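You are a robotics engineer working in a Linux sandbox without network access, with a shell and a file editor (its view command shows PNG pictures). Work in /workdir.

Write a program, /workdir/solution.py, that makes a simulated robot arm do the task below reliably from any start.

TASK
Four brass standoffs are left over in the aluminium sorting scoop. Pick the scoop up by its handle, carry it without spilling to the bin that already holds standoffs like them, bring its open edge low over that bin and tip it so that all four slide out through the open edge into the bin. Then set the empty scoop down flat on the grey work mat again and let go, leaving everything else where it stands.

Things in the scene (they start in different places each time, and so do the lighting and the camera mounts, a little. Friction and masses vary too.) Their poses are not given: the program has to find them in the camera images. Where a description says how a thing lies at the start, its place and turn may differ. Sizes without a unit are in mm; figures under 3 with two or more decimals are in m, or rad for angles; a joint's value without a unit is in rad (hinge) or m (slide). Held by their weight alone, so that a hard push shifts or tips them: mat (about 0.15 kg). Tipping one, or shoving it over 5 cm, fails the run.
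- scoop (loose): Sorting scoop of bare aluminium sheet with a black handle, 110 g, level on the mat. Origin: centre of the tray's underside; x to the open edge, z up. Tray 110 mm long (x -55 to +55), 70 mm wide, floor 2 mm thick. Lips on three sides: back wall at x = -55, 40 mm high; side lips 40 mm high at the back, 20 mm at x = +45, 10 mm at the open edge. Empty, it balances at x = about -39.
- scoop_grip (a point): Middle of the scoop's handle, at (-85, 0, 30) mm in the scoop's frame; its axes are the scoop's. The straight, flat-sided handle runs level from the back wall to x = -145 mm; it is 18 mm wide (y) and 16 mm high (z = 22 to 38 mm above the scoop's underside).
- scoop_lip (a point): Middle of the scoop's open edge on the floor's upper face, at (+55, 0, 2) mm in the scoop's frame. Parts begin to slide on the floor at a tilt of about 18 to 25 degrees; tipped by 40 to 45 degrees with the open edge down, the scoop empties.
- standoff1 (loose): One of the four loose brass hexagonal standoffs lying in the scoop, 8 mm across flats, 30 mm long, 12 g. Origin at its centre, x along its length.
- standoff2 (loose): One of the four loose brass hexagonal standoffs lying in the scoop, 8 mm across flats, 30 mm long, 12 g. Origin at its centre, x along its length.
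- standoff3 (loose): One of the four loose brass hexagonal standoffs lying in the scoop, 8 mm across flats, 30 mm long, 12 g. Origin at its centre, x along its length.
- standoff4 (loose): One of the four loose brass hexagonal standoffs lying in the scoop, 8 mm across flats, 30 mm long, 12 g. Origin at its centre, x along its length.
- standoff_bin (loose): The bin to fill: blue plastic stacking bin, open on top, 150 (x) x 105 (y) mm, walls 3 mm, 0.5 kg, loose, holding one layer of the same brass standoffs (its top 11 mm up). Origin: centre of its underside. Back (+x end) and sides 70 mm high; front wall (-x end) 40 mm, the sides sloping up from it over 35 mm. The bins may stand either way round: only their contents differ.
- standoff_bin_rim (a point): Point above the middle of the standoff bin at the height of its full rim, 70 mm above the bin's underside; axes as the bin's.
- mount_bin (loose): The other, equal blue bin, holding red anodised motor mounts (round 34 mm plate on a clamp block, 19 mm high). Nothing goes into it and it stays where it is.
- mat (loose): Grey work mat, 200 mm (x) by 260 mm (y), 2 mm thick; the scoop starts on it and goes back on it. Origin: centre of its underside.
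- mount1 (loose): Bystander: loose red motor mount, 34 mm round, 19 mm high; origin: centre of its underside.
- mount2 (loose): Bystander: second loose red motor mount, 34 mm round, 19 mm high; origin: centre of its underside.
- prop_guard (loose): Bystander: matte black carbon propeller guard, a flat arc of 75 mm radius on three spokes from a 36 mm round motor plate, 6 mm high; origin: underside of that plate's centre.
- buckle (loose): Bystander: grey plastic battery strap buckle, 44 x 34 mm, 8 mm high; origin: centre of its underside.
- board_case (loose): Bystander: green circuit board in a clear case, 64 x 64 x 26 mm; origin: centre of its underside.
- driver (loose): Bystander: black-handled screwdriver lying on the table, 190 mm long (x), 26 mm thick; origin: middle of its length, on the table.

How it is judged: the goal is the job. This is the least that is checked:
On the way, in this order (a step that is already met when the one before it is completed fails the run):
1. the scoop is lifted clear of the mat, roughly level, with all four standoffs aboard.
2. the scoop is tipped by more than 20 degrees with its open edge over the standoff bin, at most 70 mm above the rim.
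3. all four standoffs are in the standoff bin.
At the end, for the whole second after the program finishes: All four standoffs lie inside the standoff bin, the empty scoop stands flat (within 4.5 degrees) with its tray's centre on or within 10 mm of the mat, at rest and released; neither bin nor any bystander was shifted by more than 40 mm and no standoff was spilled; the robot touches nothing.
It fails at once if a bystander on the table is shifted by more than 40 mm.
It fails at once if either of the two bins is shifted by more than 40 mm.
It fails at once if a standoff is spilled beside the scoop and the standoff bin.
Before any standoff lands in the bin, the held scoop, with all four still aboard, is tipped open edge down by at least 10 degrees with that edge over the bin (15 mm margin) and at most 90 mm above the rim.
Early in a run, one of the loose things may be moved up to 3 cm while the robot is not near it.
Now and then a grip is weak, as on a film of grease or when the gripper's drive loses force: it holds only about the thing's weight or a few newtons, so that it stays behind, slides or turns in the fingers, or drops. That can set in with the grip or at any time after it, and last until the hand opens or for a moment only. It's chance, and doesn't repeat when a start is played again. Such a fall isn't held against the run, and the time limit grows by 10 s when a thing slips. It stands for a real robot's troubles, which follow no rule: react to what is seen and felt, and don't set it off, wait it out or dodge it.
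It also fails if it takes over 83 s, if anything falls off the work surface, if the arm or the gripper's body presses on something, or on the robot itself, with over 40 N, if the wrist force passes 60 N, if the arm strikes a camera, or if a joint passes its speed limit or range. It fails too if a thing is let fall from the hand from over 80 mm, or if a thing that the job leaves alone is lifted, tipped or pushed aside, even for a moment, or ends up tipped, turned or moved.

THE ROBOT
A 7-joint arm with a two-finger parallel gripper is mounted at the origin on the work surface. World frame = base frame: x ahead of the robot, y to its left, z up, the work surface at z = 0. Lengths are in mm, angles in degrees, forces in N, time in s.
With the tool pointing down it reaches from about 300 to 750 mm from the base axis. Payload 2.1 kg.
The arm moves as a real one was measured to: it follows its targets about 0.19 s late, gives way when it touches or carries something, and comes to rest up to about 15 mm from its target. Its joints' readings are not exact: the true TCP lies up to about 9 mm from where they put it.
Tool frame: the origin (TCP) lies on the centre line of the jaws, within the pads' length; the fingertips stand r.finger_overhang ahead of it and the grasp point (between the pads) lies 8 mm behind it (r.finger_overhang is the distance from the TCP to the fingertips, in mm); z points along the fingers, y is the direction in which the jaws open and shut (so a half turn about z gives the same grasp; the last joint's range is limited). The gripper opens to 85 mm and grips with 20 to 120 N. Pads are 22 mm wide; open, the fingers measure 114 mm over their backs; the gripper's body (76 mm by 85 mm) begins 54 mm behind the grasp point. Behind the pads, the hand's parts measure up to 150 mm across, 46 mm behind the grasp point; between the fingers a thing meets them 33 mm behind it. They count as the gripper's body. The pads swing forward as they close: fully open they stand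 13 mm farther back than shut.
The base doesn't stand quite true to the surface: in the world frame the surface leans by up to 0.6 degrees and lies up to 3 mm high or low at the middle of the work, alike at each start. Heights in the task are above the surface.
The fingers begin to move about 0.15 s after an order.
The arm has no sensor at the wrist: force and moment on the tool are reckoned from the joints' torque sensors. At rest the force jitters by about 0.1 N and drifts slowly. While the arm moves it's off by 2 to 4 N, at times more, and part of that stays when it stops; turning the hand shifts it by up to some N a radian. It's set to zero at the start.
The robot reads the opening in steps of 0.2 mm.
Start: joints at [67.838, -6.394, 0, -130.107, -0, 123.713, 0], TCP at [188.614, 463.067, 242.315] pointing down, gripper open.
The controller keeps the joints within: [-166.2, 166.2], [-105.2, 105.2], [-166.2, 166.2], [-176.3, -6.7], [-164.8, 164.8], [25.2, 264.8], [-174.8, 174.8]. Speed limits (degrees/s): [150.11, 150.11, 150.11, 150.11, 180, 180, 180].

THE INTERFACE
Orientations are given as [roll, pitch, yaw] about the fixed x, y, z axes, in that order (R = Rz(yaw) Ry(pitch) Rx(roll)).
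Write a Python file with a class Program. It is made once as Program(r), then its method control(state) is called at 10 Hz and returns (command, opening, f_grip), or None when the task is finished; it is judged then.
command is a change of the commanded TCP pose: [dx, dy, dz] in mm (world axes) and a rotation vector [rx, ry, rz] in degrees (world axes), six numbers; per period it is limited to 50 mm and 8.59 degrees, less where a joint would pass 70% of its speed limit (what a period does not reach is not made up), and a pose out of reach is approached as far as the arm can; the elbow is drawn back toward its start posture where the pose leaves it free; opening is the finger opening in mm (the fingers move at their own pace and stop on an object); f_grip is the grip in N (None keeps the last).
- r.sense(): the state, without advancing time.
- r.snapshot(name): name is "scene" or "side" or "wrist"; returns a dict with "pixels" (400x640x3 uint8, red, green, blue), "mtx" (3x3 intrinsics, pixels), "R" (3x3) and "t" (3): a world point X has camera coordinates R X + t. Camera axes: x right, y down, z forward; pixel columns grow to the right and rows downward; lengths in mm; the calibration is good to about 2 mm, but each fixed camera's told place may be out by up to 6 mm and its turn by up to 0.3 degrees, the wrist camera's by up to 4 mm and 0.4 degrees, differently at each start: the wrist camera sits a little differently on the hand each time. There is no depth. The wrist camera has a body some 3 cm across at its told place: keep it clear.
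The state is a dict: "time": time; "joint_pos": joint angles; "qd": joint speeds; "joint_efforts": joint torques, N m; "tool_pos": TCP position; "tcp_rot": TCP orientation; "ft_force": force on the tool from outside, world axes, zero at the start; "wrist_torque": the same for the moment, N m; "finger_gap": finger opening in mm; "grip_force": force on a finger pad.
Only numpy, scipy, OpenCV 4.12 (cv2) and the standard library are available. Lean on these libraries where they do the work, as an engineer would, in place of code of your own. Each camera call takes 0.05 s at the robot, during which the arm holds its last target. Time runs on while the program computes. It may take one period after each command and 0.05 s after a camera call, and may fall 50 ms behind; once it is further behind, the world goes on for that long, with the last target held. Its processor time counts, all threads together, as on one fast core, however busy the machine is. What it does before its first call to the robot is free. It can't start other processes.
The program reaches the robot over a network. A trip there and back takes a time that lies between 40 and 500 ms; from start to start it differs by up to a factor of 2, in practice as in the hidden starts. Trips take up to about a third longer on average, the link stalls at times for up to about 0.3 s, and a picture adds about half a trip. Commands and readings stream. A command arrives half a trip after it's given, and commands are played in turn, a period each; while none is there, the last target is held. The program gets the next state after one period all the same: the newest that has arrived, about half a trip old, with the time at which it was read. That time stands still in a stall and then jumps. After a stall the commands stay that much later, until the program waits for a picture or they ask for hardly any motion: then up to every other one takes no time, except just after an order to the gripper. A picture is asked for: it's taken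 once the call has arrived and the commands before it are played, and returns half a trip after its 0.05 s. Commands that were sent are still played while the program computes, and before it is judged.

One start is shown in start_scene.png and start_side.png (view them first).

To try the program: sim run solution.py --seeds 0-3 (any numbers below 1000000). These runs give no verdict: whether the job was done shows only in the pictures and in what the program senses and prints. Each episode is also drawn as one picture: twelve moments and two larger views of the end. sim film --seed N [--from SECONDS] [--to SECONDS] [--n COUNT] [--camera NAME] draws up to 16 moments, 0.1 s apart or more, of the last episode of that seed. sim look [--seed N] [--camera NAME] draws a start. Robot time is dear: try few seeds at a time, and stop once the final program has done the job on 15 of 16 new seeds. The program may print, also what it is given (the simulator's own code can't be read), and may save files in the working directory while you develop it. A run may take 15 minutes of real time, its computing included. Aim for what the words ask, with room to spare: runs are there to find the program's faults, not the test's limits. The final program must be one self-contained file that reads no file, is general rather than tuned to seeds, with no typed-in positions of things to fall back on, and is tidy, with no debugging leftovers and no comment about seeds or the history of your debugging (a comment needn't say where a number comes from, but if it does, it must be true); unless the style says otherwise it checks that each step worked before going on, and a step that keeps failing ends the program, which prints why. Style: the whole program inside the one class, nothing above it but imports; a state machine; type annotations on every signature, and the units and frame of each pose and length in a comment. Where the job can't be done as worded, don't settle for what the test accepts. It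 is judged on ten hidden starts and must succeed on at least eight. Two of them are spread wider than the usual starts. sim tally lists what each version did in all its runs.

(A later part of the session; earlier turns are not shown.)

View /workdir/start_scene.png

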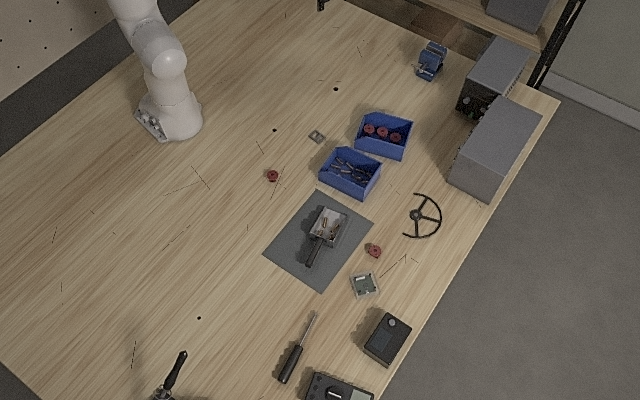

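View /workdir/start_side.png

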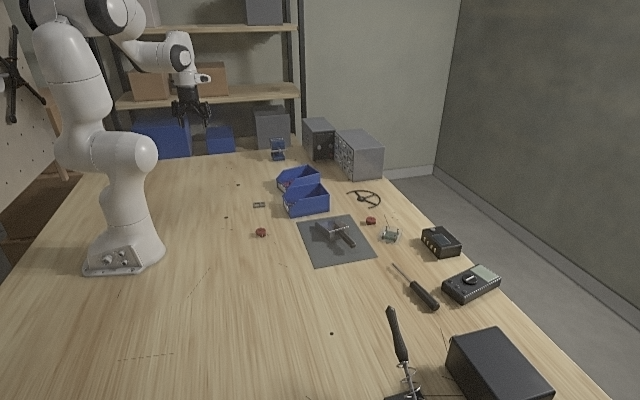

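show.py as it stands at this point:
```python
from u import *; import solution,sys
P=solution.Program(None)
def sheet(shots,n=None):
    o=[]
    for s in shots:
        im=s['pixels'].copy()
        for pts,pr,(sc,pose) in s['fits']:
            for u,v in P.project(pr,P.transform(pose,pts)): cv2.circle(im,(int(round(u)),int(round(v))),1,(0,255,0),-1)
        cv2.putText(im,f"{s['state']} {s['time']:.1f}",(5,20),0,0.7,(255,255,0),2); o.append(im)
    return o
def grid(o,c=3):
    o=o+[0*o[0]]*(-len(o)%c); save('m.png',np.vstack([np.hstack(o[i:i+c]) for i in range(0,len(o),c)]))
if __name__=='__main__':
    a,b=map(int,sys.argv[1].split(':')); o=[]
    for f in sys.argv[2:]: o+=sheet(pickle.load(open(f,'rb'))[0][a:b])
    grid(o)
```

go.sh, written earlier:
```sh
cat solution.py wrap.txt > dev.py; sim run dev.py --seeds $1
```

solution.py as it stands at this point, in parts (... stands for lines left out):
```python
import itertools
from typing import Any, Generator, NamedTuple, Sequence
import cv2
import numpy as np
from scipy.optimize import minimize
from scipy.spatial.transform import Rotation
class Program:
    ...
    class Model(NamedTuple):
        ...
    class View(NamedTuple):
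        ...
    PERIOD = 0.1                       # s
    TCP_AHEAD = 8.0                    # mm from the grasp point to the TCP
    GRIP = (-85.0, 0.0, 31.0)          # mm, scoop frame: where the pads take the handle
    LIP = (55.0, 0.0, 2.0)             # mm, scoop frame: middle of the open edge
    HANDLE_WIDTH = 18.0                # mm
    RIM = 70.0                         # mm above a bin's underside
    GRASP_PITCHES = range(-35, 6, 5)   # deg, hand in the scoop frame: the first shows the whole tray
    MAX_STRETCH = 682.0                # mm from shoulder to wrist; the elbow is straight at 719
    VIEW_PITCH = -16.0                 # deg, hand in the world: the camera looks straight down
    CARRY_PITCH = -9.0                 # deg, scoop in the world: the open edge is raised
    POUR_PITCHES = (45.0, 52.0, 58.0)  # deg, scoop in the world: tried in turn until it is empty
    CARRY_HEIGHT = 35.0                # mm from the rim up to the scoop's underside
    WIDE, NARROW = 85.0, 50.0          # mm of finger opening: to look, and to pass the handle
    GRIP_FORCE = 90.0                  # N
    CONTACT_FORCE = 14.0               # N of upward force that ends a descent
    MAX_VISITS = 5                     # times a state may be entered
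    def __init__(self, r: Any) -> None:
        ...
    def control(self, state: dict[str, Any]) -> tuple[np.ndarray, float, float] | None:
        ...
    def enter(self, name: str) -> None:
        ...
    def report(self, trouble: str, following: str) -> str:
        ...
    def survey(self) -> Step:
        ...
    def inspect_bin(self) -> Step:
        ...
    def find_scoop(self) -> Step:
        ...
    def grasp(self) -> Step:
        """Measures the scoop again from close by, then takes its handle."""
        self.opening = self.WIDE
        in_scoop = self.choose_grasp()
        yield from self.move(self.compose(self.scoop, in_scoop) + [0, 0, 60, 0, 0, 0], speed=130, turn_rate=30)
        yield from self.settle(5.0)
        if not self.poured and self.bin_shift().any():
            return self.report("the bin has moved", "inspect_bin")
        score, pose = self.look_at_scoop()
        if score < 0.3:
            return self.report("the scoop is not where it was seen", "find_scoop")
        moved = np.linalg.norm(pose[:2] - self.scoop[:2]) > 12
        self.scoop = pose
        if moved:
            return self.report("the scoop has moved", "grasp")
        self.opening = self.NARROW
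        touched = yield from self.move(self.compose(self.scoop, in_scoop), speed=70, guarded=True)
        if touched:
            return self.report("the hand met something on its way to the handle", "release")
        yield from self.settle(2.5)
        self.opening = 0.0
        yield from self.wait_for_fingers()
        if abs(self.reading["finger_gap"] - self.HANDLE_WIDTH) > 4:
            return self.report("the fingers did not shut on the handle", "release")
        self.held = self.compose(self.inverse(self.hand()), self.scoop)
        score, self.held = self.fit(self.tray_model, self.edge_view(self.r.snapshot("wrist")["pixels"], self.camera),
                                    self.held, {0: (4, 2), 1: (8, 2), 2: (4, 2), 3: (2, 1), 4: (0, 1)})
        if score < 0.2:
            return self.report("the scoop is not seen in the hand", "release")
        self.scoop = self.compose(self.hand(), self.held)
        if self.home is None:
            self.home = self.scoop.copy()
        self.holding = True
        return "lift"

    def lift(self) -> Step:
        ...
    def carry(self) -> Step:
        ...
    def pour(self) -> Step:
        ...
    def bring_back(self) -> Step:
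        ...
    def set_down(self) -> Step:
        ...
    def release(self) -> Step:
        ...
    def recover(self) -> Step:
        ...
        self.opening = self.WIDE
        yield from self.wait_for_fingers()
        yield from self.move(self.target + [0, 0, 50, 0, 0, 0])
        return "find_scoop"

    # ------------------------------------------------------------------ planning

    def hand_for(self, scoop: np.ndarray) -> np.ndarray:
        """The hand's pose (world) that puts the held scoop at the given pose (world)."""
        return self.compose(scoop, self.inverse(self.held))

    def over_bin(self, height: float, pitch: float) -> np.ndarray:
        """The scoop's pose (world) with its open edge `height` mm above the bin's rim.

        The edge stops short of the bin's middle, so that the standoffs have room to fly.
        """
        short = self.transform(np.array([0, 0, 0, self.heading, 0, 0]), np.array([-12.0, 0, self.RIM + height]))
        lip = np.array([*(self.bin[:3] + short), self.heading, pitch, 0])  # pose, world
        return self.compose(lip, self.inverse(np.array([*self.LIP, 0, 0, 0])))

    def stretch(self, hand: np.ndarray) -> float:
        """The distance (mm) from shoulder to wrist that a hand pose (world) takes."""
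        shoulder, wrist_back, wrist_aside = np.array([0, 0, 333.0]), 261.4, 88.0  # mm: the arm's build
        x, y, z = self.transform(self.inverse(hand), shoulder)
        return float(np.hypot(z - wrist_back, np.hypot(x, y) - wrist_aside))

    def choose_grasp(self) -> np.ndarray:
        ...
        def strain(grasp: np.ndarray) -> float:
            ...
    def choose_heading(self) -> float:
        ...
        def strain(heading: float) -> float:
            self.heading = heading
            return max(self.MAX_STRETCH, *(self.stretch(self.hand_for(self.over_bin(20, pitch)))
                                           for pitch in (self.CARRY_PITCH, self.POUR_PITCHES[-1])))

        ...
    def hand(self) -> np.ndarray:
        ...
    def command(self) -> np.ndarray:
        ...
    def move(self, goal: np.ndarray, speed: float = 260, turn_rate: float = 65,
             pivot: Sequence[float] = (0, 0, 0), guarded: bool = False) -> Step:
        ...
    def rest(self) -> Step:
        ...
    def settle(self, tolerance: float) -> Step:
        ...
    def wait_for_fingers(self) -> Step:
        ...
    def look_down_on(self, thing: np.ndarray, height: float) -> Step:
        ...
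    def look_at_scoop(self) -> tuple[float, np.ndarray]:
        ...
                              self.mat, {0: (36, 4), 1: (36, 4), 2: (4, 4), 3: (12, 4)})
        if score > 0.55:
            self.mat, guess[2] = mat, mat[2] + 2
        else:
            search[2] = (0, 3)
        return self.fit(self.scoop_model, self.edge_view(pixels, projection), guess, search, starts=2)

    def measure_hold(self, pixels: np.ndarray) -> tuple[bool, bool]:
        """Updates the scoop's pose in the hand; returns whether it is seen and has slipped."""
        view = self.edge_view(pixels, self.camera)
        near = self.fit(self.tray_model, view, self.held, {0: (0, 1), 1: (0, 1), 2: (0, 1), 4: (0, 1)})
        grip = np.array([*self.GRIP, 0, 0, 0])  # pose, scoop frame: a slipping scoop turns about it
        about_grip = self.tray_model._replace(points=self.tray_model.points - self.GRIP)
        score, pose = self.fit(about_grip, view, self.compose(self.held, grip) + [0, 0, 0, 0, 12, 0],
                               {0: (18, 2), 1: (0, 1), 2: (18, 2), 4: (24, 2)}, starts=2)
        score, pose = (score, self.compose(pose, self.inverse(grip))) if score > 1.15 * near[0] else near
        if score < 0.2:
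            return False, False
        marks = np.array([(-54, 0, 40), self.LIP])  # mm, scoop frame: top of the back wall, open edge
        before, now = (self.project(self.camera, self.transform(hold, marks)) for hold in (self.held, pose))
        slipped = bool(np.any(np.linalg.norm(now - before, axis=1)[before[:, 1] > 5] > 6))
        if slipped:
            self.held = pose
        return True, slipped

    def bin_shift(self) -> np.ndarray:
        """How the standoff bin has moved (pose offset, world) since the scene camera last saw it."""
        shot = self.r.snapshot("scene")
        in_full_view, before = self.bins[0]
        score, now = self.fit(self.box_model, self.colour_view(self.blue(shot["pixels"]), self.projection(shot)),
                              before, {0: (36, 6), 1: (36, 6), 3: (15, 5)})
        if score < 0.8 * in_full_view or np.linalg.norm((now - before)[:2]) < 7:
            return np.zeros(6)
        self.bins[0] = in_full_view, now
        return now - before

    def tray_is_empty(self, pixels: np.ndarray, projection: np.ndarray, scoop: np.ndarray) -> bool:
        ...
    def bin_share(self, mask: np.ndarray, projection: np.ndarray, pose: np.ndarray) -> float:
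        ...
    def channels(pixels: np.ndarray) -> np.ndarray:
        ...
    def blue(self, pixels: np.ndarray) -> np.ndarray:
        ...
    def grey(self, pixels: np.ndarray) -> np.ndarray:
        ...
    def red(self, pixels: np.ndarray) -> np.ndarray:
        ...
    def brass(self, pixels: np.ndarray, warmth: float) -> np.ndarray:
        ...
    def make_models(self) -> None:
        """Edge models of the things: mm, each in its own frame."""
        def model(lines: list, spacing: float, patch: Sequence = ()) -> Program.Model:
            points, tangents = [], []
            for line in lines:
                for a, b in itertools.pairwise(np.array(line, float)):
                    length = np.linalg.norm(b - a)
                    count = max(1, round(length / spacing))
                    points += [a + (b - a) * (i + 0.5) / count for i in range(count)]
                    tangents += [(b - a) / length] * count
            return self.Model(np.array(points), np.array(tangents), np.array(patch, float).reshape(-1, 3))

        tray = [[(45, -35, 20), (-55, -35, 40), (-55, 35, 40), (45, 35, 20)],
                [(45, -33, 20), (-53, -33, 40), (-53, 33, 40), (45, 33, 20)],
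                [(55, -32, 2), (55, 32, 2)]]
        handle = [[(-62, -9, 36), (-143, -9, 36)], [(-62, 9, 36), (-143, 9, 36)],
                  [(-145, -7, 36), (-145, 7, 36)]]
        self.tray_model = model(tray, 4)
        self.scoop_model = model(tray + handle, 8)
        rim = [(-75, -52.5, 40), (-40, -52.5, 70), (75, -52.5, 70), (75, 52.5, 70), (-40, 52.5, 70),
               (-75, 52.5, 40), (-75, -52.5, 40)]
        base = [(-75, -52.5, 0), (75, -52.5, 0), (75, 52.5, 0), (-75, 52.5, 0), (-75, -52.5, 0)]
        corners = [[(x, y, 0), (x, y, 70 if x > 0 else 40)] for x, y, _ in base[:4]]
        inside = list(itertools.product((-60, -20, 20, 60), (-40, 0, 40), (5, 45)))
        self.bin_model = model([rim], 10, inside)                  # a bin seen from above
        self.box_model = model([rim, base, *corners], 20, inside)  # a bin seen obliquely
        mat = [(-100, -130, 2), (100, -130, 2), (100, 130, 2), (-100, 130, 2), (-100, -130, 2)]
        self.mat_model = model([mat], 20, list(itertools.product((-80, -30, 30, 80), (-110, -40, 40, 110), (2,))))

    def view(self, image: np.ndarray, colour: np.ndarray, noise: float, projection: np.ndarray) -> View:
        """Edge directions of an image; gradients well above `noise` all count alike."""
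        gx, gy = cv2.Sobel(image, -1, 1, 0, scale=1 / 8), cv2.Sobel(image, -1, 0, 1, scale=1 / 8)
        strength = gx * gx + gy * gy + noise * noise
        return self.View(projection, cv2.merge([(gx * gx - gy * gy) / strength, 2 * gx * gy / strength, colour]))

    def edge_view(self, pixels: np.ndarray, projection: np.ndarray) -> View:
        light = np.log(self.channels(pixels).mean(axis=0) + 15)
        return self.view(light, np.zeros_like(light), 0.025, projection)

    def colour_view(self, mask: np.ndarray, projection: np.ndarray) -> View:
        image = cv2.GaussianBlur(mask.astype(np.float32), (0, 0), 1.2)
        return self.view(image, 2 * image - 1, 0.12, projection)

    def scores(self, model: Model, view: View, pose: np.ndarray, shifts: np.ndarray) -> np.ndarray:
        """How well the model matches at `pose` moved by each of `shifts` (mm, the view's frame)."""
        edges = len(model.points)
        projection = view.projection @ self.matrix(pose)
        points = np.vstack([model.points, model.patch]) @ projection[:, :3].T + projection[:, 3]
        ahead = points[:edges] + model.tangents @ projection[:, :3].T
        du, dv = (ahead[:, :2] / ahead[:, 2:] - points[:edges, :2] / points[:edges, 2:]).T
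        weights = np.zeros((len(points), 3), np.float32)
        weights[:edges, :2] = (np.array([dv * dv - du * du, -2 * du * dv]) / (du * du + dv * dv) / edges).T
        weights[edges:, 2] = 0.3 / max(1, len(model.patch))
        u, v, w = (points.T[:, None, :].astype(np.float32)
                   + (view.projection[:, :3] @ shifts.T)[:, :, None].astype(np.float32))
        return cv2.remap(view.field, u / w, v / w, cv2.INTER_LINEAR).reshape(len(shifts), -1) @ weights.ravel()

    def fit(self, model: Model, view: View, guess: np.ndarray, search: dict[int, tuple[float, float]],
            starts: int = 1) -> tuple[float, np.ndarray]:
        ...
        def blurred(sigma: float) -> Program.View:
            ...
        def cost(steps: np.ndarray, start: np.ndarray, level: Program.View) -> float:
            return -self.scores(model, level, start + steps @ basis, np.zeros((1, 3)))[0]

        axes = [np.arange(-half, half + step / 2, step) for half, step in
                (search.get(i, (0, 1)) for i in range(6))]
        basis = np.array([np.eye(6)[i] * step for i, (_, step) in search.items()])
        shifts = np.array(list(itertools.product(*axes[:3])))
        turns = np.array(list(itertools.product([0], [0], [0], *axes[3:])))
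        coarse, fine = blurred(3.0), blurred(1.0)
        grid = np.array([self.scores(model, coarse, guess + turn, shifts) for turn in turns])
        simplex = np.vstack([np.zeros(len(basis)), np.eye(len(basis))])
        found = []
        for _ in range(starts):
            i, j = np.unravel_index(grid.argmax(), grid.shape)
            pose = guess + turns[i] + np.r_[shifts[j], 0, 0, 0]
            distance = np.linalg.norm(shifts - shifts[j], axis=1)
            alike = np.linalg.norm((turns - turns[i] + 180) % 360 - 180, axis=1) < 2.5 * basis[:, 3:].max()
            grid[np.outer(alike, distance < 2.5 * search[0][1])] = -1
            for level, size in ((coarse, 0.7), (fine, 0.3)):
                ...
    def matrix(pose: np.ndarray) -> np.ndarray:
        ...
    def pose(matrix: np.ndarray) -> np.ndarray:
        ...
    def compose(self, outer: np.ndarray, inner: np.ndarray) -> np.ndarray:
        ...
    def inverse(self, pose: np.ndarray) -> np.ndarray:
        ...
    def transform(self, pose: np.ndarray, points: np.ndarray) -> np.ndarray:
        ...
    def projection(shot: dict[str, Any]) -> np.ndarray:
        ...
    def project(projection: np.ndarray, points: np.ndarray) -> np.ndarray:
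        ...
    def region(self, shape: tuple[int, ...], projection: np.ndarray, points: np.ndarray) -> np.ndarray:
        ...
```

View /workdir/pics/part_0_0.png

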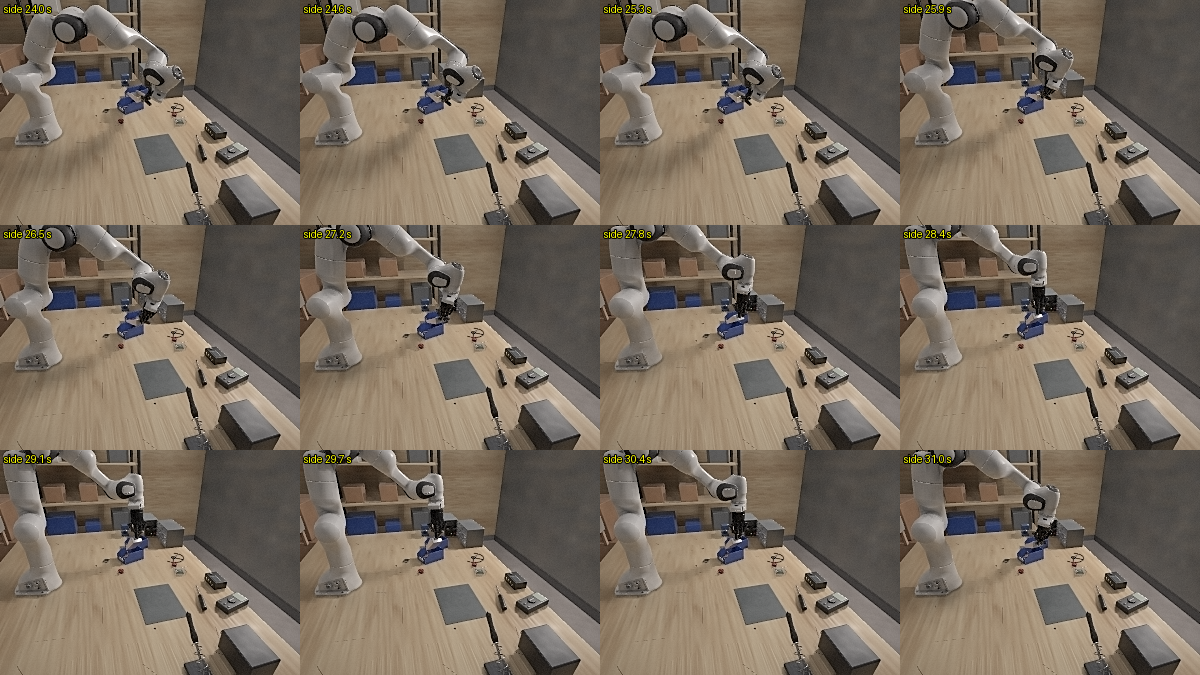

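```bash
cd /workdir; cat > ed.py <<'E'
s=open('solution.py').read()
def rep(a,b):
    global s
    assert s.count(a)==1,(s.count(a),a)
    s=s.replace(a,b)
def between(a,b,new):
    global s
    i=s.index(a); j=s.index(b,i); s=s[:i]+new+s[j:]
def done(): open('solution.py','w').write(s)
E
python3 - <<'E'
from ed import *
between("    def measure_hold","    def bin_shift",'''    def measure_hold(self, pixels: np.ndarray) -> tuple[bool, bool]:
        """Updates the scoop's pose in the hand; returns whether it is seen and has slipped.

        Between flat pads it can only turn about the jaws' axis and slide in their plane.
        The simplest account is kept unless another fits clearly better.
        """
        view = self.edge_view(pixels, self.camera)
        tray = self.tray_model._replace(points=self.transform(self.held, self.tray_model.points),
                                        tangents=self.tray_model.tangents @ self.matrix(self.held)[:3, :3].T)
        score, slip = self.fit(tray, view, np.zeros(6), {0: (0, 0.5), 4: (0, 0.5)})  # slip: pose, hand frame
        for search in ({4: (36, 1)}, {0: (20, 2), 2: (20, 2), 4: (28, 2)}):
            other = self.fit(tray, view, np.array([0, 0, 0, 0, 14.0, 0]), search, starts=2)
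            if other[0] > 1.2 * score:
                score, slip = other
        if score < 0.2:
            return False, False
        slipped = bool(np.linalg.norm(slip[:3]) > 3 or abs(slip[4]) > 2)
        if slipped:
            self.held = self.compose(slip, self.held)
        return True, slipped

''')
rep("{0: (4, 2), 1: (8, 2), 2: (4, 2), 3: (2, 1), 4: (0, 1)}","{0: (4, 1), 1: (8, 1), 3: (2, 1), 4: (0, 1)}")
rep("        self.tray_model = model(tray, 4)\n","""        creases = [[(-20, y, 2), (50, y, 2)] for y in (-33, 33)]
        neck = [[(-60, y, 36), (-72, y, 36)] for y in (-9, 9)]
        self.tray_model = model(tray + creases + neck, 4)  # what shows while the scoop is held
""")
rep("""            distance = np.linalg.norm(shifts - shifts[j], axis=1)
            alike = np.linalg.norm((turns - turns[i] + 180) % 360 - 180, axis=1) < 2.5 * basis[:, 3:].max()
            grid[np.outer(alike, distance < 2.5 * search[0][1])] = -1
""","""            near = np.linalg.norm(shifts - shifts[j], axis=1) <= 2.5 * basis[:, :3].max()
            alike = np.linalg.norm((turns - turns[i] + 180) % 360 - 180, axis=1) <= 2.5 * basis[:, 3:].max()
            grid[np.outer(alike, near)] = -1
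""")
rep("MAX_STRETCH = 682.0","MAX_STRETCH = 690.0")
done()
w=open('wrap.txt').read()
w=w.replace('''print(f"    wide {x[0]:.2f}",s.compose(x[1],s.inverse(np.array([*s.GRIP,0,0,0]))))''','''s.acc.append(f"{x[0]:.2f} {x[1][[0,2,4]]}")
        if len(s.acc)==3: print('    hold',' | '.join(s.acc)); s.acc=[]''').replace("s.shots=[];","s.acc=[]; s.shots=[];")
open('wrap.txt','w').write(w)
E
cat > t6.py <<'E'
from show import *
np.set_printoptions(precision=1)
for f in sys.argv[1:] or sorted(glob.glob('d/r*.pkl')):
    sh,log,cam=pickle.load(open(f,'rb')); sh=[s for s in sh if s['cam']=='wrist']
    P=solution.Program(None); P.camera=cam; f0=P.fit
    def ff(*a,**k):
        x=f0(*a,**k); print(f"{x[0]:.2f} {x[1][[0,2,4]]}",end=' | '); return x
    s=sh[4]; sc,h=P.fit(P.tray_model,P.edge_view(s['pixels'],cam),s['held'],{0: (4, 1), 1: (8, 1), 3: (2, 1), 4: (0, 1)}); print(f,s['held'],sc,h)
    P.fit=ff
    for s in sh[5:-1]:
        P.held=h; print(s['state'],P.measure_hold(s['pixels']), P.tray_is_empty(s['pixels'],cam,h))
E
python3 t6.py
```

```text
d/r1799216696645352847.pkl [ 73.4  -0.  -53.2 360.   15.   -0.1] 0.4570097327232361 [ 75.6   3.5 -53.2 359.6  14.9  -0.1]
0.44 [-0.3  0.   0.7] | 0.44 [0.  0.  0.7] | 0.44 [-0.2  0.7  1.1] | lift (True, False) False
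0.37 [-0.3  0.   0.9] | 0.33 [ 0.   0.  12.6] | 0.38 [ -6.9 -24.3   0.3] | lift (True, False) False
0.48 [-0.2  0.   0.6] | 0.48 [0.  0.  0.6] | 0.49 [-0.   0.9  1.2] | carry (True, False) False
0.36 [0.4 0.  0.2] | 0.36 [ 0.   0.  11.4] | 0.40 [ 1.9  9.1 13.7] | pour (True, False) True
0.38 [-0.   0.   0.3] | 0.38 [0.  0.  0.3] | 0.41 [ 1.5  9.1 13.5] | bring_back (True, False) True
0.40 [0.2 0.  0.2] | 0.34 [0.  0.  9.6] | 0.43 [ -7.4 -24.5   0. ] | bring_back (True, False) True
0.39 [0.  0.  0.3] | 0.37 [0.  0.  9.7] | 0.45 [ -7.7 -25.   -0.2] | bring_back (True, False) True
d/r1799216696859650735.pkl [ 50.1  -0.4 -75.1 359.9  35.1  -0. ] 0.6194161176681519 [ 51.8   0.1 -75.1 359.7  35.7  -0. ]
0.61 [0.  0.  0.1] | 0.61 [0. 0. 0.] | 0.61 [0.2 0.7 0.3] | lift (True, False) False
0.57 [-0.   0.   0.1] | 0.57 [0.  0.  0.1] | 0.57 [-0.1 -0.3  0.1] | lift (True, False) False
0.63 [0.1 0.  0.2] | 0.63 [0.  0.  0.2] | 0.63 [0.2 0.5 0.3] | carry (True, False) False
0.59 [0.3 0.  1. ] | 0.58 [0.  0.  0.8] | 0.59 [0.6 1.1 1.3] | pour (True, False) True
0.61 [0. 0. 1.] | 0.61 [0. 0. 1.] | 0.61 [0.3 0.9 1.2] | bring_back (True, False) True
0.61 [-0.4  0.   0.8] | 0.61 [0. 0. 1.] | 0.61 [-0.1  0.7  1. ] | bring_back (True, False) True
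0.59 [-0.3  0.   0.8] | 0.59 [0. 0. 1.] | 0.59 [0.5 1.6 1.4] | bring_back (True, False) True
d/r1799216696898350339.pkl [ 50.   -1.1 -74.6 359.8  35.   -0.2] 0.6739329099655151 [ 51.3  -0.3 -74.6 360.   36.2  -0.2]
0.67 [-0.   0.   0.1] | 0.67 [0.  0.  0.1] | 0.68 [0.4 1.3 0.4] | lift (True, False) False
0.65 [-0.   0.   0.1] | 0.65 [0.  0.  0.1] | 0.65 [0.3 1.  0.3] | lift (True, False) False
0.64 [-0.   0.   0.2] | 0.64 [0.  0.  0.3] | 0.64 [0.1 0.5 0.4] | carry (True, False) False
0.50 [0.1 0.  0.2] | 0.50 [0.  0.  0.1] | 0.50 [1.2 2.7 1.3] | pour (True, False) True
0.62 [-0.1  0.   0.6] | 0.62 [0.  0.  0.6] | 0.62 [-0.   0.   0.6] | bring_back (True, False) True
0.65 [-0.2  0.   0.5] | 0.65 [0.  0.  0.6] | 0.66 [0.3 1.2 0.9] | bring_back (True, False) True
0.62 [-0.   0.   0.6] | 0.62 [0.  0.  0.6] | 0.63 [0.4 1.6 0.9] | bring_back (True, False) True
```

```bash
cd /workdir; cat > t7.py <<'E'
from show import *
np.set_printoptions(precision=1)
def ev(P,noise,sig,col):
    def f(pixels,projection):
        ch=np.log(cv2.GaussianBlur(pixels.astype(np.float32),(0,0),sig)+19)
        ims=[ch.mean(2)]+([col*(ch[...,0]-ch[...,2])] if col else [])
        a=b=c=0
        for im in ims:
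            gx,gy=cv2.Sobel(im,-1,1,0,scale=1/8),cv2.Sobel(im,-1,0,1,scale=1/8); a=a+gx*gx-gy*gy; b=b+2*gx*gy; c=c+gx*gx+gy*gy
        c=c+noise**2
        return P.View(projection,cv2.merge([a/c,b/c,0*a]))
    return f
for noise,sig,col in ((0.025,.8,0),(0.012,.8,0),(0.012,1.2,0),(0.04,.8,0),(0.025,.8,1),(0.015,.8,1)):
  print(noise,sig,col)
  for f in sorted(glob.glob('d/r*.pkl')):
    sh,log,cam=pickle.load(open(f,'rb')); sh=[s for s in sh if s['cam']=='wrist']
    P=solution.Program(None); P.camera=cam; f0=P.fit; P.edge_view=ev(P,noise,sig,col); acc=[]
    def ff(*a,**k):
        x=f0(*a,**k); acc.append(x[0]); return x
    s=sh[4]; sc,h=P.fit(P.tray_model,P.edge_view(s['pixels'],cam),s['held'],{0: (4, 1), 1: (8, 1), 3: (2, 1), 4: (0, 1)})
    P.fit=ff
    for s in sh[5:-1]: P.held=h; P.measure_hold(s['pixels'])
    a=np.array(acc).reshape(-1,3); print('  ',h,(a[:,0]*100).round(),(100*a[:,1:].max(1)/a[:,0]).round())
E
python3 t7.py
```

```text
0.025 0.8 0
   [ 75.6   3.5 -53.2 359.6  14.9  -0.1] [44. 37. 48. 36. 38. 40. 39.] [101. 104. 101. 107. 106. 107. 117.]
   [ 51.8   0.1 -75.1 359.7  35.7  -0. ] [61. 57. 63. 59. 61. 61. 58.] [101. 100. 100. 101. 101. 100. 101.]
   [ 51.2  -0.2 -74.6 360.   36.3  -0.2] [67. 65. 64. 50. 62. 65. 62.] [101. 101. 100. 101. 100. 102. 102.]
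0.012 0.8 0
   [ 75.4   3.4 -53.2 359.5  15.2  -0.1] [54. 49. 57. 45. 47. 51. 51.] [ 98. 110. 100. 118. 118. 114. 119.]
   [ 51.8   0.1 -75.1 359.7  35.7  -0. ] [72. 69. 73. 68. 70. 71. 71.] [100. 100. 100. 101. 100. 100. 101.]
   [ 51.3  -0.3 -74.6 360.   36.2  -0.2] [79. 77. 76. 60. 72. 77. 74.] [101. 101. 100. 105. 100. 101. 102.]
0.012 1.2 0
   [ 75.3   3.6 -53.2 359.7  15.   -0.1] [56. 49. 58. 47. 50. 53. 51.] [ 99. 113. 100. 122. 113. 113. 122.]
   [ 51.8  -0.  -75.1 359.6  35.7  -0. ] [73. 70. 73. 69. 73. 74. 71.] [100. 100. 101. 101. 100. 100. 101.]
   [ 51.3  -0.2 -74.6 360.1  36.2  -0.2] [78. 75. 77. 61. 75. 78. 74.] [101. 101. 100. 103. 100. 101. 101.]
0.04 0.8 0
   [ 75.5   3.5 -53.2 359.5  15.1  -0.1] [35. 27. 39. 28. 30. 30. 29.] [100. 101.  99. 108. 102. 102. 113.]
   [ 51.8   0.1 -75.1 359.7  35.7  -0. ] [51. 46. 54. 50. 52. 50. 48.] [100. 100. 100. 100. 101. 100. 102.]
   [ 51.2  -0.2 -74.6 360.1  36.2  -0.2] [56. 53. 54. 41. 53. 54. 51.] [101. 101. 100. 100. 100. 102. 102.]
0.025 0.8 1
   [ 75.7   3.6 -53.2 359.7  14.9  -0.1] [45. 37. 52. 47. 45. 43. 39.] [101. 106. 100. 101. 100. 102. 118.]
   [ 51.9   0.1 -75.1 359.7  35.7  -0. ] [62. 58. 68. 66. 68. 64. 59.] [100. 100. 101. 100. 101. 100. 101.]
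   [ 51.3  -0.2 -74.6 360.1  36.2  -0.2] [68. 66. 71. 60. 67. 69. 63.] [102. 101. 100. 100. 100. 102. 102.]
0.015 0.8 1
   [ 74.8   3.5 -53.2 359.6  15.9  -0.1] [53. 47. 59. 54. 52. 51. 49.] [100. 107. 100. 106. 103. 109. 119.]
   [ 51.8   0.1 -75.1 359.8  35.7  -0. ] [71. 67. 75. 73. 75. 72. 69.] [100. 100. 101. 100. 101. 100. 101.]
   [ 51.3  -0.2 -74.6 360.1  36.2  -0.2] [77. 75. 80. 68. 74. 78. 72.] [102. 101. 100. 100. 100. 102. 102.]
```

```bash
cd /workdir; python3 - <<'E'
from ed import *
between("    def view(self, image","    def scores(",'''    def view(self, images: list[np.ndarray], colour: np.ndarray, noise: float, projection: np.ndarray) -> View:
        """Edge directions of some images together; gradients well above `noise` all count alike."""
        gx = np.array([cv2.Sobel(image, -1, 1, 0, scale=1 / 8) for image in images])
        gy = np.array([cv2.Sobel(image, -1, 0, 1, scale=1 / 8) for image in images])
        xx, xy, yy = (gx * gx).sum(axis=0), (gx * gy).sum(axis=0), (gy * gy).sum(axis=0)
        strength = xx + yy + noise * noise
        return self.View(projection, cv2.merge([(xx - yy) / strength, 2 * xy / strength, colour]))

    def edge_view(self, pixels: np.ndarray, projection: np.ndarray) -> View:
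        light = np.log(self.channels(pixels) + 15)
        return self.view([light.mean(axis=0), light[0] - light[2]], np.zeros_like(light[0]), 0.025, projection)

    def colour_view(self, mask: np.ndarray, projection: np.ndarray) -> View:
        image = cv2.GaussianBlur(mask.astype(np.float32), (0, 0), 1.2)
        return self.view([image], 2 * image - 1, 0.12, projection)

''')
rep('''        for search in ({4: (36, 1)}, {0: (20, 2), 2: (20, 2), 4: (28, 2)}):
            other = self.fit(tray, view, np.array([0, 0, 0, 0, 14.0, 0]), search, starts=2)
            if other[0] > 1.2 * score:
                score, slip = other
        if score < 0.2:
            return False, False
        slipped = bool(np.linalg.norm(slip[:3]) > 3 or abs(slip[4]) > 2)
        if slipped:
            self.held = self.compose(slip, self.held)
        return True, slipped
''','''        for search in ({4: (36, 1)}, {0: (20, 2), 2: (16, 2), 4: (28, 2)}):
            other = self.fit(tray, view, np.array([0, 0, 0, 0, 14.0, 0]), search, starts=2)
            if other[0] > 1.2 * score and self.shows(other[1]):
                score, slip = other
        if score < 0.2:
            return False, False
        slipped = self.shows(slip)
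        if slipped:
            self.held = self.compose(slip, self.held)
        return True, slipped

    def shows(self, slip: np.ndarray) -> bool:
        """Whether a slip (pose, hand frame) plainly shifts the back wall or open edge in the picture."""
        marks = self.transform(self.held, np.array([(-54, 0, 40), self.LIP]))  # mm, hand frame
        before = self.project(self.camera, marks)[:, 1]  # pixel rows
        after = self.project(self.camera, self.transform(slip, marks))[:, 1]
        return bool(np.any((np.abs(after - before) > (4, 7)) & (before > 5)))
''')
between("    def hand_for","    def over_bin",'''    def hand_for(self, scoop: np.ndarray) -> np.ndarray:
        """The hand's pose (world) that puts the held scoop at the given pose (world).

        A scoop that has swung too far in the fingers is left sloping toward its open edge.
        """
        lip = np.array([*self.LIP, 0, 0, 0])  # pose, scoop frame
        from_lip = self.inverse(self.compose(self.held, lip))  # pose of the hand, seen from the open edge
        for slope in range(0, 60, 2):
            hand = self.compose(self.compose(scoop, lip) + [0, 0, 0, 0, slope, 0], from_lip)
            if hand[4] > self.MAX_LEAN and (self.stretch(hand) < self.MAX_STRETCH + 18 or hand[4] > 0):
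                break
        return hand

''')
rep('''            return max(self.MAX_STRETCH, *(self.stretch(self.hand_for(self.over_bin(20, pitch)))
                                           for pitch in (self.CARRY_PITCH, self.POUR_PITCHES[-1])))
''','''            hands = (self.compose(self.over_bin(20, pitch), self.inverse(self.held))
                     for pitch in (self.CARRY_PITCH, self.POUR_PITCHES[-1]))
            return max(self.MAX_STRETCH, *map(self.stretch, hands))
''')
rep("    VIEW_PITCH =","    MAX_LEAN = -58.0                   # deg, hand in the world: its body stays above the handle\n    VIEW_PITCH =")
done()
E
python3 t6.py | grep -c "True, True"; mkdir -p old; mv d/r* old/; sh go.sh 3-10 > o1.txt; grep -v "^        \(mat\|box\)" o1.txt | cut -c1-130 | sed 's/ bias.*gap/ gap/'
```

```text
0
seed 3: ran (44.75 s, 0.27 s of it while the program computed)
  peaks (forces smoothed over 0.04 s; joint_speed as a share of its limit): {'wrist_N': 2.43, 'joint_speed': 0.24}
  printed:
    d/r1799217058049787242.pkl
    0.1 -> inspect_bin gap 85.491 0.0 q [  67.8   -6.3    0.  -130.1    0.   123.7    0. ]
        bin 0.99 [611.7 265.7  10.3  16.4   0.    0. ]
    5.1 -> find_scoop gap 85.077 0.0 q [  23.8   17.1   -9.  -107.2   22.5  125.2   91.9]
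        scoop 0.79 [ 549.6 -300.    -0.8   89.     0.     0. ]
    8.9 -> grasp gap 85.077 0.0 q [-32.7  33.2  -6.9 -84.3  16.9 107.2  44.8]
        scoop 0.72 [ 549.5 -298.2   -0.9   89.6    0.     0. ]
        tray 0.67 [ 64.8   0.4 -64.5 359.7  26.7  -0. ]
    16.0 -> lift gap 16.352999999999998 87.69936561584473 q [-46.3  52.    7.2 -75.7  13.9 11
        hold 0.68 [0.  0.  0.2] | 0.68 [0.  0.  0.2] | 0.68 [-0.3 -1.2 -0.2]
        hold 0.65 [0.1 0.  0.2] | 0.65 [0.  0.  0.2] | 0.66 [-0.3 -1.7 -0.2]
    19.1 -> carry gap 16.352999999999998 87.68136620521545 q [-46.7  49.3   7.7 -74.8  13.6 1
        hold 0.71 [0.1 0.  0.3] | 0.71 [0.  0.  0.2] | 0.72 [-0.2 -1.1 -0.1]
    25.2 -> pour gap 16.352999999999998 87.60881781578064 q [-16.5  39.7  19.6 -89.1  23.5 11
        hold 0.60 [0.1 0.  0.9] | 0.60 [0.  0.  0.9] | 0.60 [0.2 0.6 1.1]
    29.8 -> bring_back gap 16.352999999999998 92.71722435951233 q [ 23.   25.9  -2.6 -95.1 -1
        hold 0.61 [-0.1  0.   0.8] | 0.61 [0.  0.  0.8] | 0.62 [0.  0.5 0.9]
        hold 0.60 [-0.5  0.   0.7] | 0.60 [0. 0. 1.] | 0.61 [-0.7 -2.1  0.4]
        hold 0.57 [-0.5  0.   0.6] | 0.57 [0.  0.  0.9] | 0.57 [0.1 2.2 1.2]
    38.2 -> set_down gap 16.352999999999998 92.67613291740417 q [-45.2  50.    5.6 -75.9  15.
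    41.2 -> release gap 16.352999999999998 92.7619206905365 q [-46.3  51.8   7.2 -75.9  14.1 
        scoop 0.74 [ 548.4 -297.2   -1.1   90.     1.7    0.1]
    43.2 -> done gap 85.077 0.0 q [-46.9  48.2   7.8 -75.2  13.8 107.8  42.6]
    Done: the scoop is emptied and back on the mat.
seed 4: ran (41.36 s, 0.24 s of it while the program computed)
  peaks (forces smoothed over 0.04 s; joint_speed as a share of its limit): {'wrist_N': 2.34, 'joint_speed': 0.37}
  printed:
    d/r1799217057977326088.pkl
    0.0 -> inspect_bin gap 85.491 0.0 q [  67.8   -6.3   -0.  -130.1   -0.   123.7    0. ]
        bin 1.00 [419.5  46.6   1.6  11.6   0.    0. ]
    5.1 -> find_scoop gap 85.077 0.0 q [  10.9  -19.8  -18.  -149.4   11.9  127.2   75.7]
        scoop 0.79 [ 506.2 -232.2   -4.7  104.3    0.     0. ]
    8.1 -> grasp gap 85.077 0.0 q [ -23.    23.   -14.2 -101.5   20.   113.5   43.7]
        scoop 0.65 [ 505.5 -229.1   -5.6  104.5    0.     0. ]
        tray 0.57 [ 50.6   1.  -74.7 360.   36.1  -0.1]
    15.0 -> lift gap 16.767 87.65195488929749 q [-43.8  51.9   7.3 -77.7  14.9 100.4  31. ]
        hold 0.57 [0. 0. 0.] | 0.57 [0. 0. 0.] | 0.57 [-0.  -0.1 -0. ]
        hold 0.57 [0. 0. 0.] | 0.57 [0. 0. 0.] | 0.57 [-0.  -0.2 -0. ]
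    18.4 -> carry gap 16.767 87.55642890930176 q [-44.5  48.8   8.3 -77.2  14.6  98.5  31.7]
        hold 0.74 [0. 0. 0.] | 0.74 [0.  0.  0.1] | 0.74 [-0.  -0.2  0. ]
    22.9 -> pour gap 16.767 87.57665991783142 q [ -43.5   21.5   15.  -119.2   28.7  105.9   
        hold 0.64 [0.  0.  0.5] | 0.64 [0.  0.  0.5] | 0.64 [0.2 0.7 0.7]
    27.5 -> bring_back gap 16.56 95.61436772346497 q [ -17.4  -13.2   15.5 -145.8   -6.3  134
        hold 0.66 [0.  0.  0.3] | 0.66 [0.  0.  0.3] | 0.67 [0.4 1.2 0.8]
        hold 0.66 [0.  0.  0.5] | 0.66 [0.  0.  0.4] | 0.67 [0.7 2.3 1.1]
        hold 0.56 [0.  0.  0.5] | 0.56 [0.  0.  0.5] | 0.57 [0.7 2.1 1. ]
    34.4 -> set_down gap 16.56 95.65932512283325 q [-42.2  48.7   5.  -79.5  16.9  99.4  30.6
    37.2 -> release gap 16.56 95.73462009429932 q [-43.9  51.4   7.3 -78.4  15.1 100.7  30.6]
        scoop 0.70 [ 502.6 -230.4   -5.9  105.6    1.1   -0.1]
    39.6 -> done gap 84.87 0.0 q [-44.7  47.9   8.4 -77.3  14.8  97.7  31.7]
    Done: the scoop is emptied and back on the mat.
seed 5: ran (44.45 s, 0.38 s of it while the program computed)
  peaks (forces smoothed over 0.04 s; joint_speed as a share of its limit): {'wrist_N': 2.16, 'joint_speed': 0.25}
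  printed:
    d/r1799217057747975147.pkl
    0.0 -> inspect_bin gap 85.491 0.0 q [  67.8   -6.3   -0.  -130.1   -0.   123.7   -0. ]
        bin 1.01 [537.4 185.9   6.7  19.3   0.    0. ]
    5.3 -> find_scoop gap 85.077 0.0 q [  22.9    1.8  -14.1 -127.3   20.1  128.6   85.1]
        scoop 0.80 [ 575.6 -133.3   -1.1   85.8    0.     0. ]
    8.3 -> grasp gap 85.077 0.0 q [ -15.7   22.6  -10.4 -102.    20.6  116.4   54.2]
        scoop 0.71 [ 574.  -130.3   -3.    85.9    0.     0. ]
        tray 0.67 [ 51.5   0.4 -75.  360.   35.9  -0.1]
    15.4 -> lift gap 16.56 87.6624584197998 q [-41.2  42.2  11.6 -97.4  26.3 119.   45.7]
        hold 0.63 [-0.8  0.   0.4] | 0.58 [0.  0.  0.8] | 0.64 [-1.1 -1.1  0.2]
        hold 0.61 [-0.8  0.   0.4] | 0.57 [0.  0.  0.8] | 0.63 [-1.3 -1.5  0.1]
    18.7 -> carry gap 16.352999999999998 88.9253032207489 q [-42.3  38.9  12.9 -97.   25.6 11
        hold 0.71 [-0.8  0.   0.4] | 0.67 [0.  0.  0.8] | 0.72 [-1.3 -1.7 -0.2]
    24.8 -> pour gap 16.352999999999998 89.01103377342224 q [-27.1  35.7  19.5 -97.5  28.2 10
        hold 0.69 [-1.2  0.   0.7] | 0.66 [0.  0.  1.3] | 0.70 [-1.7 -1.5  0.4]
    29.5 -> bring_back gap 16.352999999999998 94.78844404220581 q [   6.3    9.7    7.1 -116.
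        hold 0.65 [-1.1  0.   0.5] | 0.59 [0. 0. 1.] | 0.65 [-1.3 -0.6  0.4]
        hold 0.69 [-0.8  0.   1. ] | 0.64 [0.  0.  1.3] | 0.71 [-1.3 -1.9  0.5]
        hold 0.65 [-0.8  0.   0.9] | 0.60 [0.  0.  1.3] | 0.67 [-1.4 -1.9  0.5]
    37.8 -> set_down gap 16.352999999999998 94.88236427307129 q [-40.   39.4  10.  -98.1  27.
    40.5 -> release gap 16.352999999999998 94.91412878036499 q [-41.6  42.   12.1 -97.6  26.1
        scoop 0.69 [ 572.  -129.9   -3.4   85.9    0.9   -0. ]
    42.7 -> done gap 85.077 0.0 q [-42.6  38.1  13.2 -96.9  25.7 116.4  47.2]
    Done: the scoop is emptied and back on the mat.
seed 6: ran (42.98 s, 0.36 s of it while the program computed)
  peaks (forces smoothed over 0.04 s; joint_speed as a share of its limit): {'wrist_N': 2.35, 'joint_speed': 0.31}
  printed:
    d/r1799217057460363684.pkl
    0.0 -> inspect_bin gap 85.491 0.0 q [  67.8   -6.3    0.  -130.1    0.   123.7    0. ]
        bin 0.95 [522.4 231.8  10.9   7.5   0.    0. ]
    5.0 -> find_scoop gap 85.077 0.0 q [  28.7    1.8  -13.5 -127.8   20.3  130.7   91.1]
        scoop 0.83 [ 537.  -160.9    1.2   98.     0.     0. ]
    8.4 -> grasp gap 85.077 0.0 q [ -17.2   19.8  -12.7 -106.2   20.4  116.7   50.3]
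        scoop 0.75 [ 536.7 -160.1   -0.3   98.2    0.     0. ]
        tray 0.70 [ 51.6  -0.4 -74.6 359.8  36.2  -0.1]
    15.1 -> lift gap 16.352999999999998 87.80536651611328 q [-40.9  45.5   9.  -89.6  20.2 10
        hold 0.69 [0.  0.  0.2] | 0.69 [0.  0.  0.2] | 0.69 [0.  0.  0.2]
        hold 0.66 [-0.   0.   0.2] | 0.66 [0.  0.  0.2] | 0.66 [-0.6 -2.  -0.2]
    18.6 -> carry gap 16.352999999999998 87.78783202171326 q [-41.9  42.3  10.3 -89.1  19.6 1
        hold 0.72 [-0.   0.   0.2] | 0.72 [0.  0.  0.2] | 0.72 [0.1 0.4 0.3]
    23.8 -> pour gap 16.352999999999998 87.77924180030823 q [ -27.9   23.3   21.3 -118.    40
        hold 0.63 [-0.   0.   0.7] | 0.63 [0.  0.  0.7] | 0.63 [0.1 0.3 0.8]
    28.6 -> bring_back gap 16.352999999999998 89.40682411193848 q [   9.3    6.2    8.5 -121.
        hold 0.65 [-0.4  0.   0.5] | 0.64 [0.  0.  0.7] | 0.65 [-0.3  0.2  0.5]
        hold 0.67 [-0.2  0.   0.8] | 0.66 [0. 0. 1.] | 0.69 [-1.  -2.4  0.1]
        hold 0.65 [-0.2  0.   0.9] | 0.65 [0. 0. 1.] | 0.66 [-0.9 -2.3  0.2]
    36.0 -> set_down gap 16.352999999999998 89.46199893951416 q [-38.8  42.2   6.4 -91.   22.
    39.0 -> release gap 16.352999999999998 89.49205040931702 q [-41.1  45.2   9.3 -89.9  20.2
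        scoop 0.76 [ 536.2 -159.7   -1.5   98.5    1.2    0.1]
    41.3 -> done gap 85.077 0.0 q [-42.1  41.7  10.6 -88.7  19.8 106.2  38.7]
    Done: the scoop is emptied and back on the mat.
seed 7: ran (45.32 s, 0.38 s of it while the program computed)
  peaks (forces smoothed over 0.04 s; joint_speed as a share of its limit): {'wrist_N': 2.26, 'joint_speed': 0.38}
  printed:
    d/r1799217259761595051.pkl
    0.0 -> inspect_bin gap 85.491 0.0 q [  67.8   -6.3   -0.  -130.1   -0.   123.7   -0. ]
        bin 0.98 [500.8 376.    9.1   2.6   0.    0. ]
    4.9 -> find_scoop gap 85.077 0.0 q [  40.6    7.7   -9.2 -121.    20.1  134.   107.3]
        scoop 0.79 [ 490.  -220.5   -0.3   67.9    0.     0. ]
    9.1 -> grasp gap 85.077 0.0 q [ -20.7   18.1  -15.2 -108.8   19.7  116.1   44.6]
        scoop 0.74 [ 488.5 -216.6   -2.8   67.7    0.     0. ]
        tray 0.71 [ 52.7   1.9 -75.2 360.1  36.1  -0. ]
    15.8 -> lift gap 16.56 87.59967684745789 q [ -53.7   32.1   10.  -115.3   34.5  127.    4
        hold 0.70 [-0.  0.  0.] | 0.70 [0.  0.  0.1] | 0.70 [-0.2 -0.8 -0.2]
        hold 0.67 [0.  0.  0.2] | 0.67 [0.  0.  0.2] | 0.67 [-0.5 -1.8 -0.2]
    19.0 -> carry gap 16.56 87.6543116569519 q [ -55.8   27.9   12.1 -115.7   32.8  125.2   4
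        hold 0.72 [0.  0.  0.2] | 0.72 [0.  0.  0.2] | 0.72 [-0.1 -0.5  0.1]
    25.4 -> pour gap 16.56 87.64978408813477 q [ -13.2   16.6   23.4 -129.4   57.5  133.8   5
        hold 0.60 [0.  0.  0.8] | 0.60 [0.  0.  0.7] | 0.60 [0.1 0.4 0.9]
    30.1 -> bring_back gap 16.352999999999998 92.6797342300415 q [  26.1   12.3    5.9 -112.8
        hold 0.64 [0.  0.  0.4] | 0.64 [0.  0.  0.5] | 0.65 [0.4 1.5 0.8]
        hold 0.68 [0.  0.  0.8] | 0.68 [0.  0.  0.8] | 0.69 [-0.4 -1.3  0.5]
        hold 0.65 [0.  0.  0.8] | 0.65 [0.  0.  0.7] | 0.66 [-0.4 -1.4  0.4]
    38.9 -> set_down gap 16.352999999999998 92.77402997016907 q [ -49.3   28.7    5.2 -116.2 
    41.3 -> release gap 16.352999999999998 92.77963399887085 q [ -53.7   31.9   10.  -115.6  
        scoop 0.71 [ 486.5 -213.1   -4.6   68.     1.    -0.1]
    43.6 -> done gap 85.077 0.0 q [ -55.7   27.1   12.  -115.1   33.   124.    44.5]
    Done: the scoop is emptied and back on the mat.
seed 8: ran (49.09 s, 0.43 s of it while the program computed)
  peaks (forces smoothed over 0.04 s; joint_speed as a share of its limit): {'wrist_N': 2.08, 'joint_speed': 0.31}
  printed:
    d/r1799217267244834279.pkl
    0.0 -> inspect_bin gap 85.491 0.0 q [  67.8   -6.3   -0.  -130.1    0.   123.7    0. ]
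        bin 0.99 [484.2  -4.    5.4   4.8   0.    0. ]
    5.3 -> find_scoop gap 85.077 0.0 q [   7.2   -3.3  -19.1 -132.2   16.7  123.6   67.3]
        scoop 0.75 [ 492.7 -244.3   -2.3   87.8    0.     0. ]
    8.0 -> grasp gap 85.077 0.0 q [ -26.4   21.6  -13.1 -103.3   18.7  113.7   42.1]
    10.8 s, grasp: the bin has moved
    10.8 -> inspect_bin gap 85.077 0.0 q [-45.8  37.    2.6 -94.7  24.8 106.7  36.6]
        bin 1.00 [484.3  -3.5   5.6   4.8   0.    0. ]
    14.4 -> find_scoop gap 85.077 0.0 q [ -26.3   -2.2   14.8 -131.    20.6  122.8   66. ]
        scoop 0.81 [ 494.2 -244.2   -1.4   87.6    0.     0. ]
    16.8 -> grasp gap 85.077 0.0 q [ -34.7   16.5   -1.3 -110.3   15.1  117.4   46.9]
        scoop 0.73 [ 494.  -242.3   -3.2   87.1    0.     0. ]
        tray 0.69 [ 51.4   1.6 -74.7  -0.6  36.2  -0.1]
    24.1 -> lift gap 16.56 87.74875402450562 q [-51.6  43.6   9.7 -93.6  20.7 111.6  37.8]
        hold 0.69 [0.  0.  0.1] | 0.69 [0.  0.  0.1] | 0.69 [-0.  -0.2  0. ]
        hold 0.67 [-0.   0.   0.1] | 0.67 [0.  0.  0.1] | 0.67 [-0.2 -0.5 -0. ]
    27.4 -> carry gap 16.56 87.64078974723816 q [-52.4  40.2  10.7 -93.2  20.4 109.5  38.5]
        hold 0.74 [0.1 0.  0.2] | 0.74 [0.  0.  0.2] | 0.74 [0.2 0.5 0.4]
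    31.5 -> pour gap 16.56 87.64488458633423 q [ -51.1   21.6   17.5 -119.7   34.8  111.2   3
        hold 0.62 [-0.2  0.   0.4] | 0.62 [0.  0.  0.5] | 0.62 [0.  0.7 0.6]
    36.1 -> bring_back gap 16.352999999999998 93.70705604553223 q [ -20.4   -4.4   13.4 -135.
        hold 0.67 [-0.2  0.   0.2] | 0.67 [0.  0.  0.3] | 0.68 [0.1 0.9 0.5]
        hold 0.66 [-0.3  0.   0.5] | 0.66 [0.  0.  0.6] | 0.67 [0.2 1.2 0.9]
        hold 0.63 [-0.1  0.   0.5] | 0.63 [0.  0.  0.6] | 0.64 [0.2 1.2 0.8]
    42.5 -> set_down gap 16.352999999999998 93.76855373382568 q [-48.6  40.4   6.1 -94.9  23.
    45.1 -> release gap 16.352999999999998 93.83161425590515 q [-51.   43.2   8.9 -94.1  21.5
        scoop 0.71 [ 490.1 -241.7   -3.7   87.4    1.1    0.4]
    47.4 -> done gap 85.077 0.0 q [-52.3  39.2  10.4 -93.2  20.9 108.6  38.9]
    Done: the scoop is emptied and back on the mat.
seed 9: ran (41.17 s, 0.34 s of it while the program computed)
  peaks (forces smoothed over 0.04 s; joint_speed as a share of its limit): {'wrist_N': 2.4, 'joint_speed': 0.21}
  printed:
    d/r1799217269377090914.pkl
    0.0 -> inspect_bin gap 85.491 0.0 q [  67.8   -6.3   -0.  -130.1    0.   123.7    0. ]
        bin 1.00 [699.7 107.9   7.2  16.6   0.    0. ]
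    5.1 -> find_scoop gap 85.077 0.0 q [  9.9  28.5 -10.4 -89.6  23.4 116.1  79.7]
        scoop 0.80 [ 513.  -151.5   -1.5  106.8    0.     0. ]
    8.0 -> grasp gap 85.077 0.0 q [ -21.6   13.8   -8.6 -114.7   18.2  118.    50.2]
        scoop 0.68 [ 511.7 -150.4   -2.7  107.1    0.     0. ]
        tray 0.62 [ 50.7  -0.6 -74.7  -0.4  35.7  -0.1]
    14.9 -> lift gap 16.56 87.78236389160156 q [-38.6  45.4   8.1 -89.5  17.3 106.5  32.4]
        hold 0.63 [0.  0.  0.1] | 0.63 [0.  0.  0.1] | 0.63 [0.1 0.2 0.2]
        hold 0.62 [-0.   0.   0.1] | 0.62 [0.  0.  0.1] | 0.62 [-0.   0.   0.1]
    18.1 -> carry gap 16.56 87.73622989654541 q [-39.3  42.1   8.9 -89.   17.  104.4  32.8]
        hold 0.66 [-0.1  0.   0. ] | 0.66 [0.  0.  0.1] | 0.66 [0.1 0.6 0.2]
    22.8 -> pour gap 16.56 87.74218440055847 q [-26.7  57.8  17.8 -59.4  25.   96.6  60.6]
        hold 0.58 [-0.1  0.   0.5] | 0.58 [0.  0.  0.6] | 0.59 [-0.   1.8  0.8]
    27.3 -> bring_back gap 16.352999999999998 93.48855257034302 q [  3.9  34.5   0.2 -80.1  -
        hold 0.62 [-0.3  0.   0.2] | 0.61 [0.  0.  0.4] | 0.63 [-0.   1.7  0.7]
        hold 0.62 [-0.2  0.   0.5] | 0.61 [0.  0.  0.7] | 0.63 [-0.1  1.5  0.8]
        hold 0.57 [-0.2  0.   0.4] | 0.57 [0.  0.  0.5] | 0.59 [0.2 1.6 0.9]
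    34.2 -> set_down gap 16.352999999999998 93.54156017303467 q [-40.   44.    9.6 -88.8  16.
    37.4 -> release gap 16.352999999999998 93.60140204429626 q [-39.9  45.7   9.6 -89.2  16.2
        scoop 0.67 [ 512.2 -152.1   -2.7  107.2    0.6    0.3]
    39.4 -> done gap 84.45599999999999 0.0 q [-39.9  41.2   9.7 -89.3  16.2 103.8  33.1]
    Done: the scoop is emptied and back on the mat.
seed 10: ran (43.54 s, 0.31 s of it while the program computed)
  peaks (forces smoothed over 0.04 s; joint_speed as a share of its limit): {'wrist_N': 2.28, 'joint_speed': 0.31}
  printed:
    d/r1799217278767384560.pkl
    0.0 -> inspect_bin gap 85.491 0.0 q [  67.8   -6.3   -0.  -130.1   -0.   123.7   -0. ]
        bin 0.95 [641.8 210.3   5.4 -11.2   0.    0. ]
    5.3 -> find_scoop gap 85.077 0.0 q [ 20.2  22.4 -10.5 -99.1  23.2 121.   88. ]
        scoop 0.78 [ 611.7 -126.8   -3.2   98.9    0.     0. ]
    8.6 -> grasp gap 85.077 0.0 q [-17.9  29.8  -4.6 -90.5  18.6 113.7  59.7]
        scoop 0.66 [ 610.7 -124.4   -5.2   99.2    0.     0. ]
        tray 0.63 [ 51.4   3.6 -74.6   0.2  36.4  -0.2]
    16.2 -> lift gap 16.767 87.77409553527832 q [-35.5  55.1  10.9 -73.4  19.  105.1  44.7]
        hold 0.64 [-0.  0.  0.] | 0.64 [0.  0.  0.1] | 0.65 [-0.2 -0.5 -0.1]
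        hold 0.63 [-0.   0.   0.1] | 0.63 [0.  0.  0.1] | 0.63 [-0.3 -0.9 -0.2]
    19.5 -> carry gap 16.767 87.60710120201111 q [-36.   52.1  11.7 -72.9  18.7 103.4  45.2]
        hold 0.72 [-0.3  0.  -0.1] | 0.71 [0.  0.  0.1] | 0.72 [-0.4 -0.2 -0.1]
    24.3 -> pour gap 16.767 87.60968685150146 q [ -30.3   27.8   24.1 -114.2   48.   130.3   
        hold 0.59 [-0.4  0.   0.7] | 0.59 [0.  0.  0.9] | 0.60 [-0.3  0.3  0.8]
    29.4 -> bring_back gap 16.56 95.82596182823181 q [  11.    21.     2.4 -100.5   -9.2  118
        hold 0.67 [-0.4  0.   0.4] | 0.66 [0.  0.  0.6] | 0.67 [-0.2  0.5  0.5]
        hold 0.69 [-0.2  0.   0.4] | 0.68 [0.  0.  0.5] | 0.69 [-0.1  0.4  0.6]
        hold 0.60 [-0.2  0.   0.5] | 0.60 [0.  0.  0.6] | 0.60 [-0.1  0.7  0.6]
    36.9 -> set_down gap 16.56 95.82081913948059 q [-34.8  52.1   9.7 -75.   20.2 104.1  45.1
    39.5 -> release gap 16.56 95.92628359794617 q [-35.5  54.7  10.9 -73.8  19.1 105.2  44.7]
        scoop 0.68 [ 606.  -125.6   -5.4   99.8    1.5   -0.1]
    41.8 -> done gap 84.87 0.0 q [-36.3  51.3  11.9 -72.9  18.9 102.7  45.2]
    Done: the scoop is emptied and back on the mat.
seed 3 drawn, picture: /workdir/pics/film_18_3.png
seed 4 drawn, picture: /workdir/pics/film_18_4.png
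seed 5 drawn, picture: /workdir/pics/film_18_5.png
seed 6 drawn, picture: /workdir/pics/film_18_6.png
seed 7 drawn, picture: /workdir/pics/film_18_7.png
seed 8 drawn, picture: /workdir/pics/film_18_8.png
seed 9 drawn, picture: /workdir/pics/film_18_9.png
seed 10 drawn, picture: /workdir/pics/film_18_10.png
8 run
```

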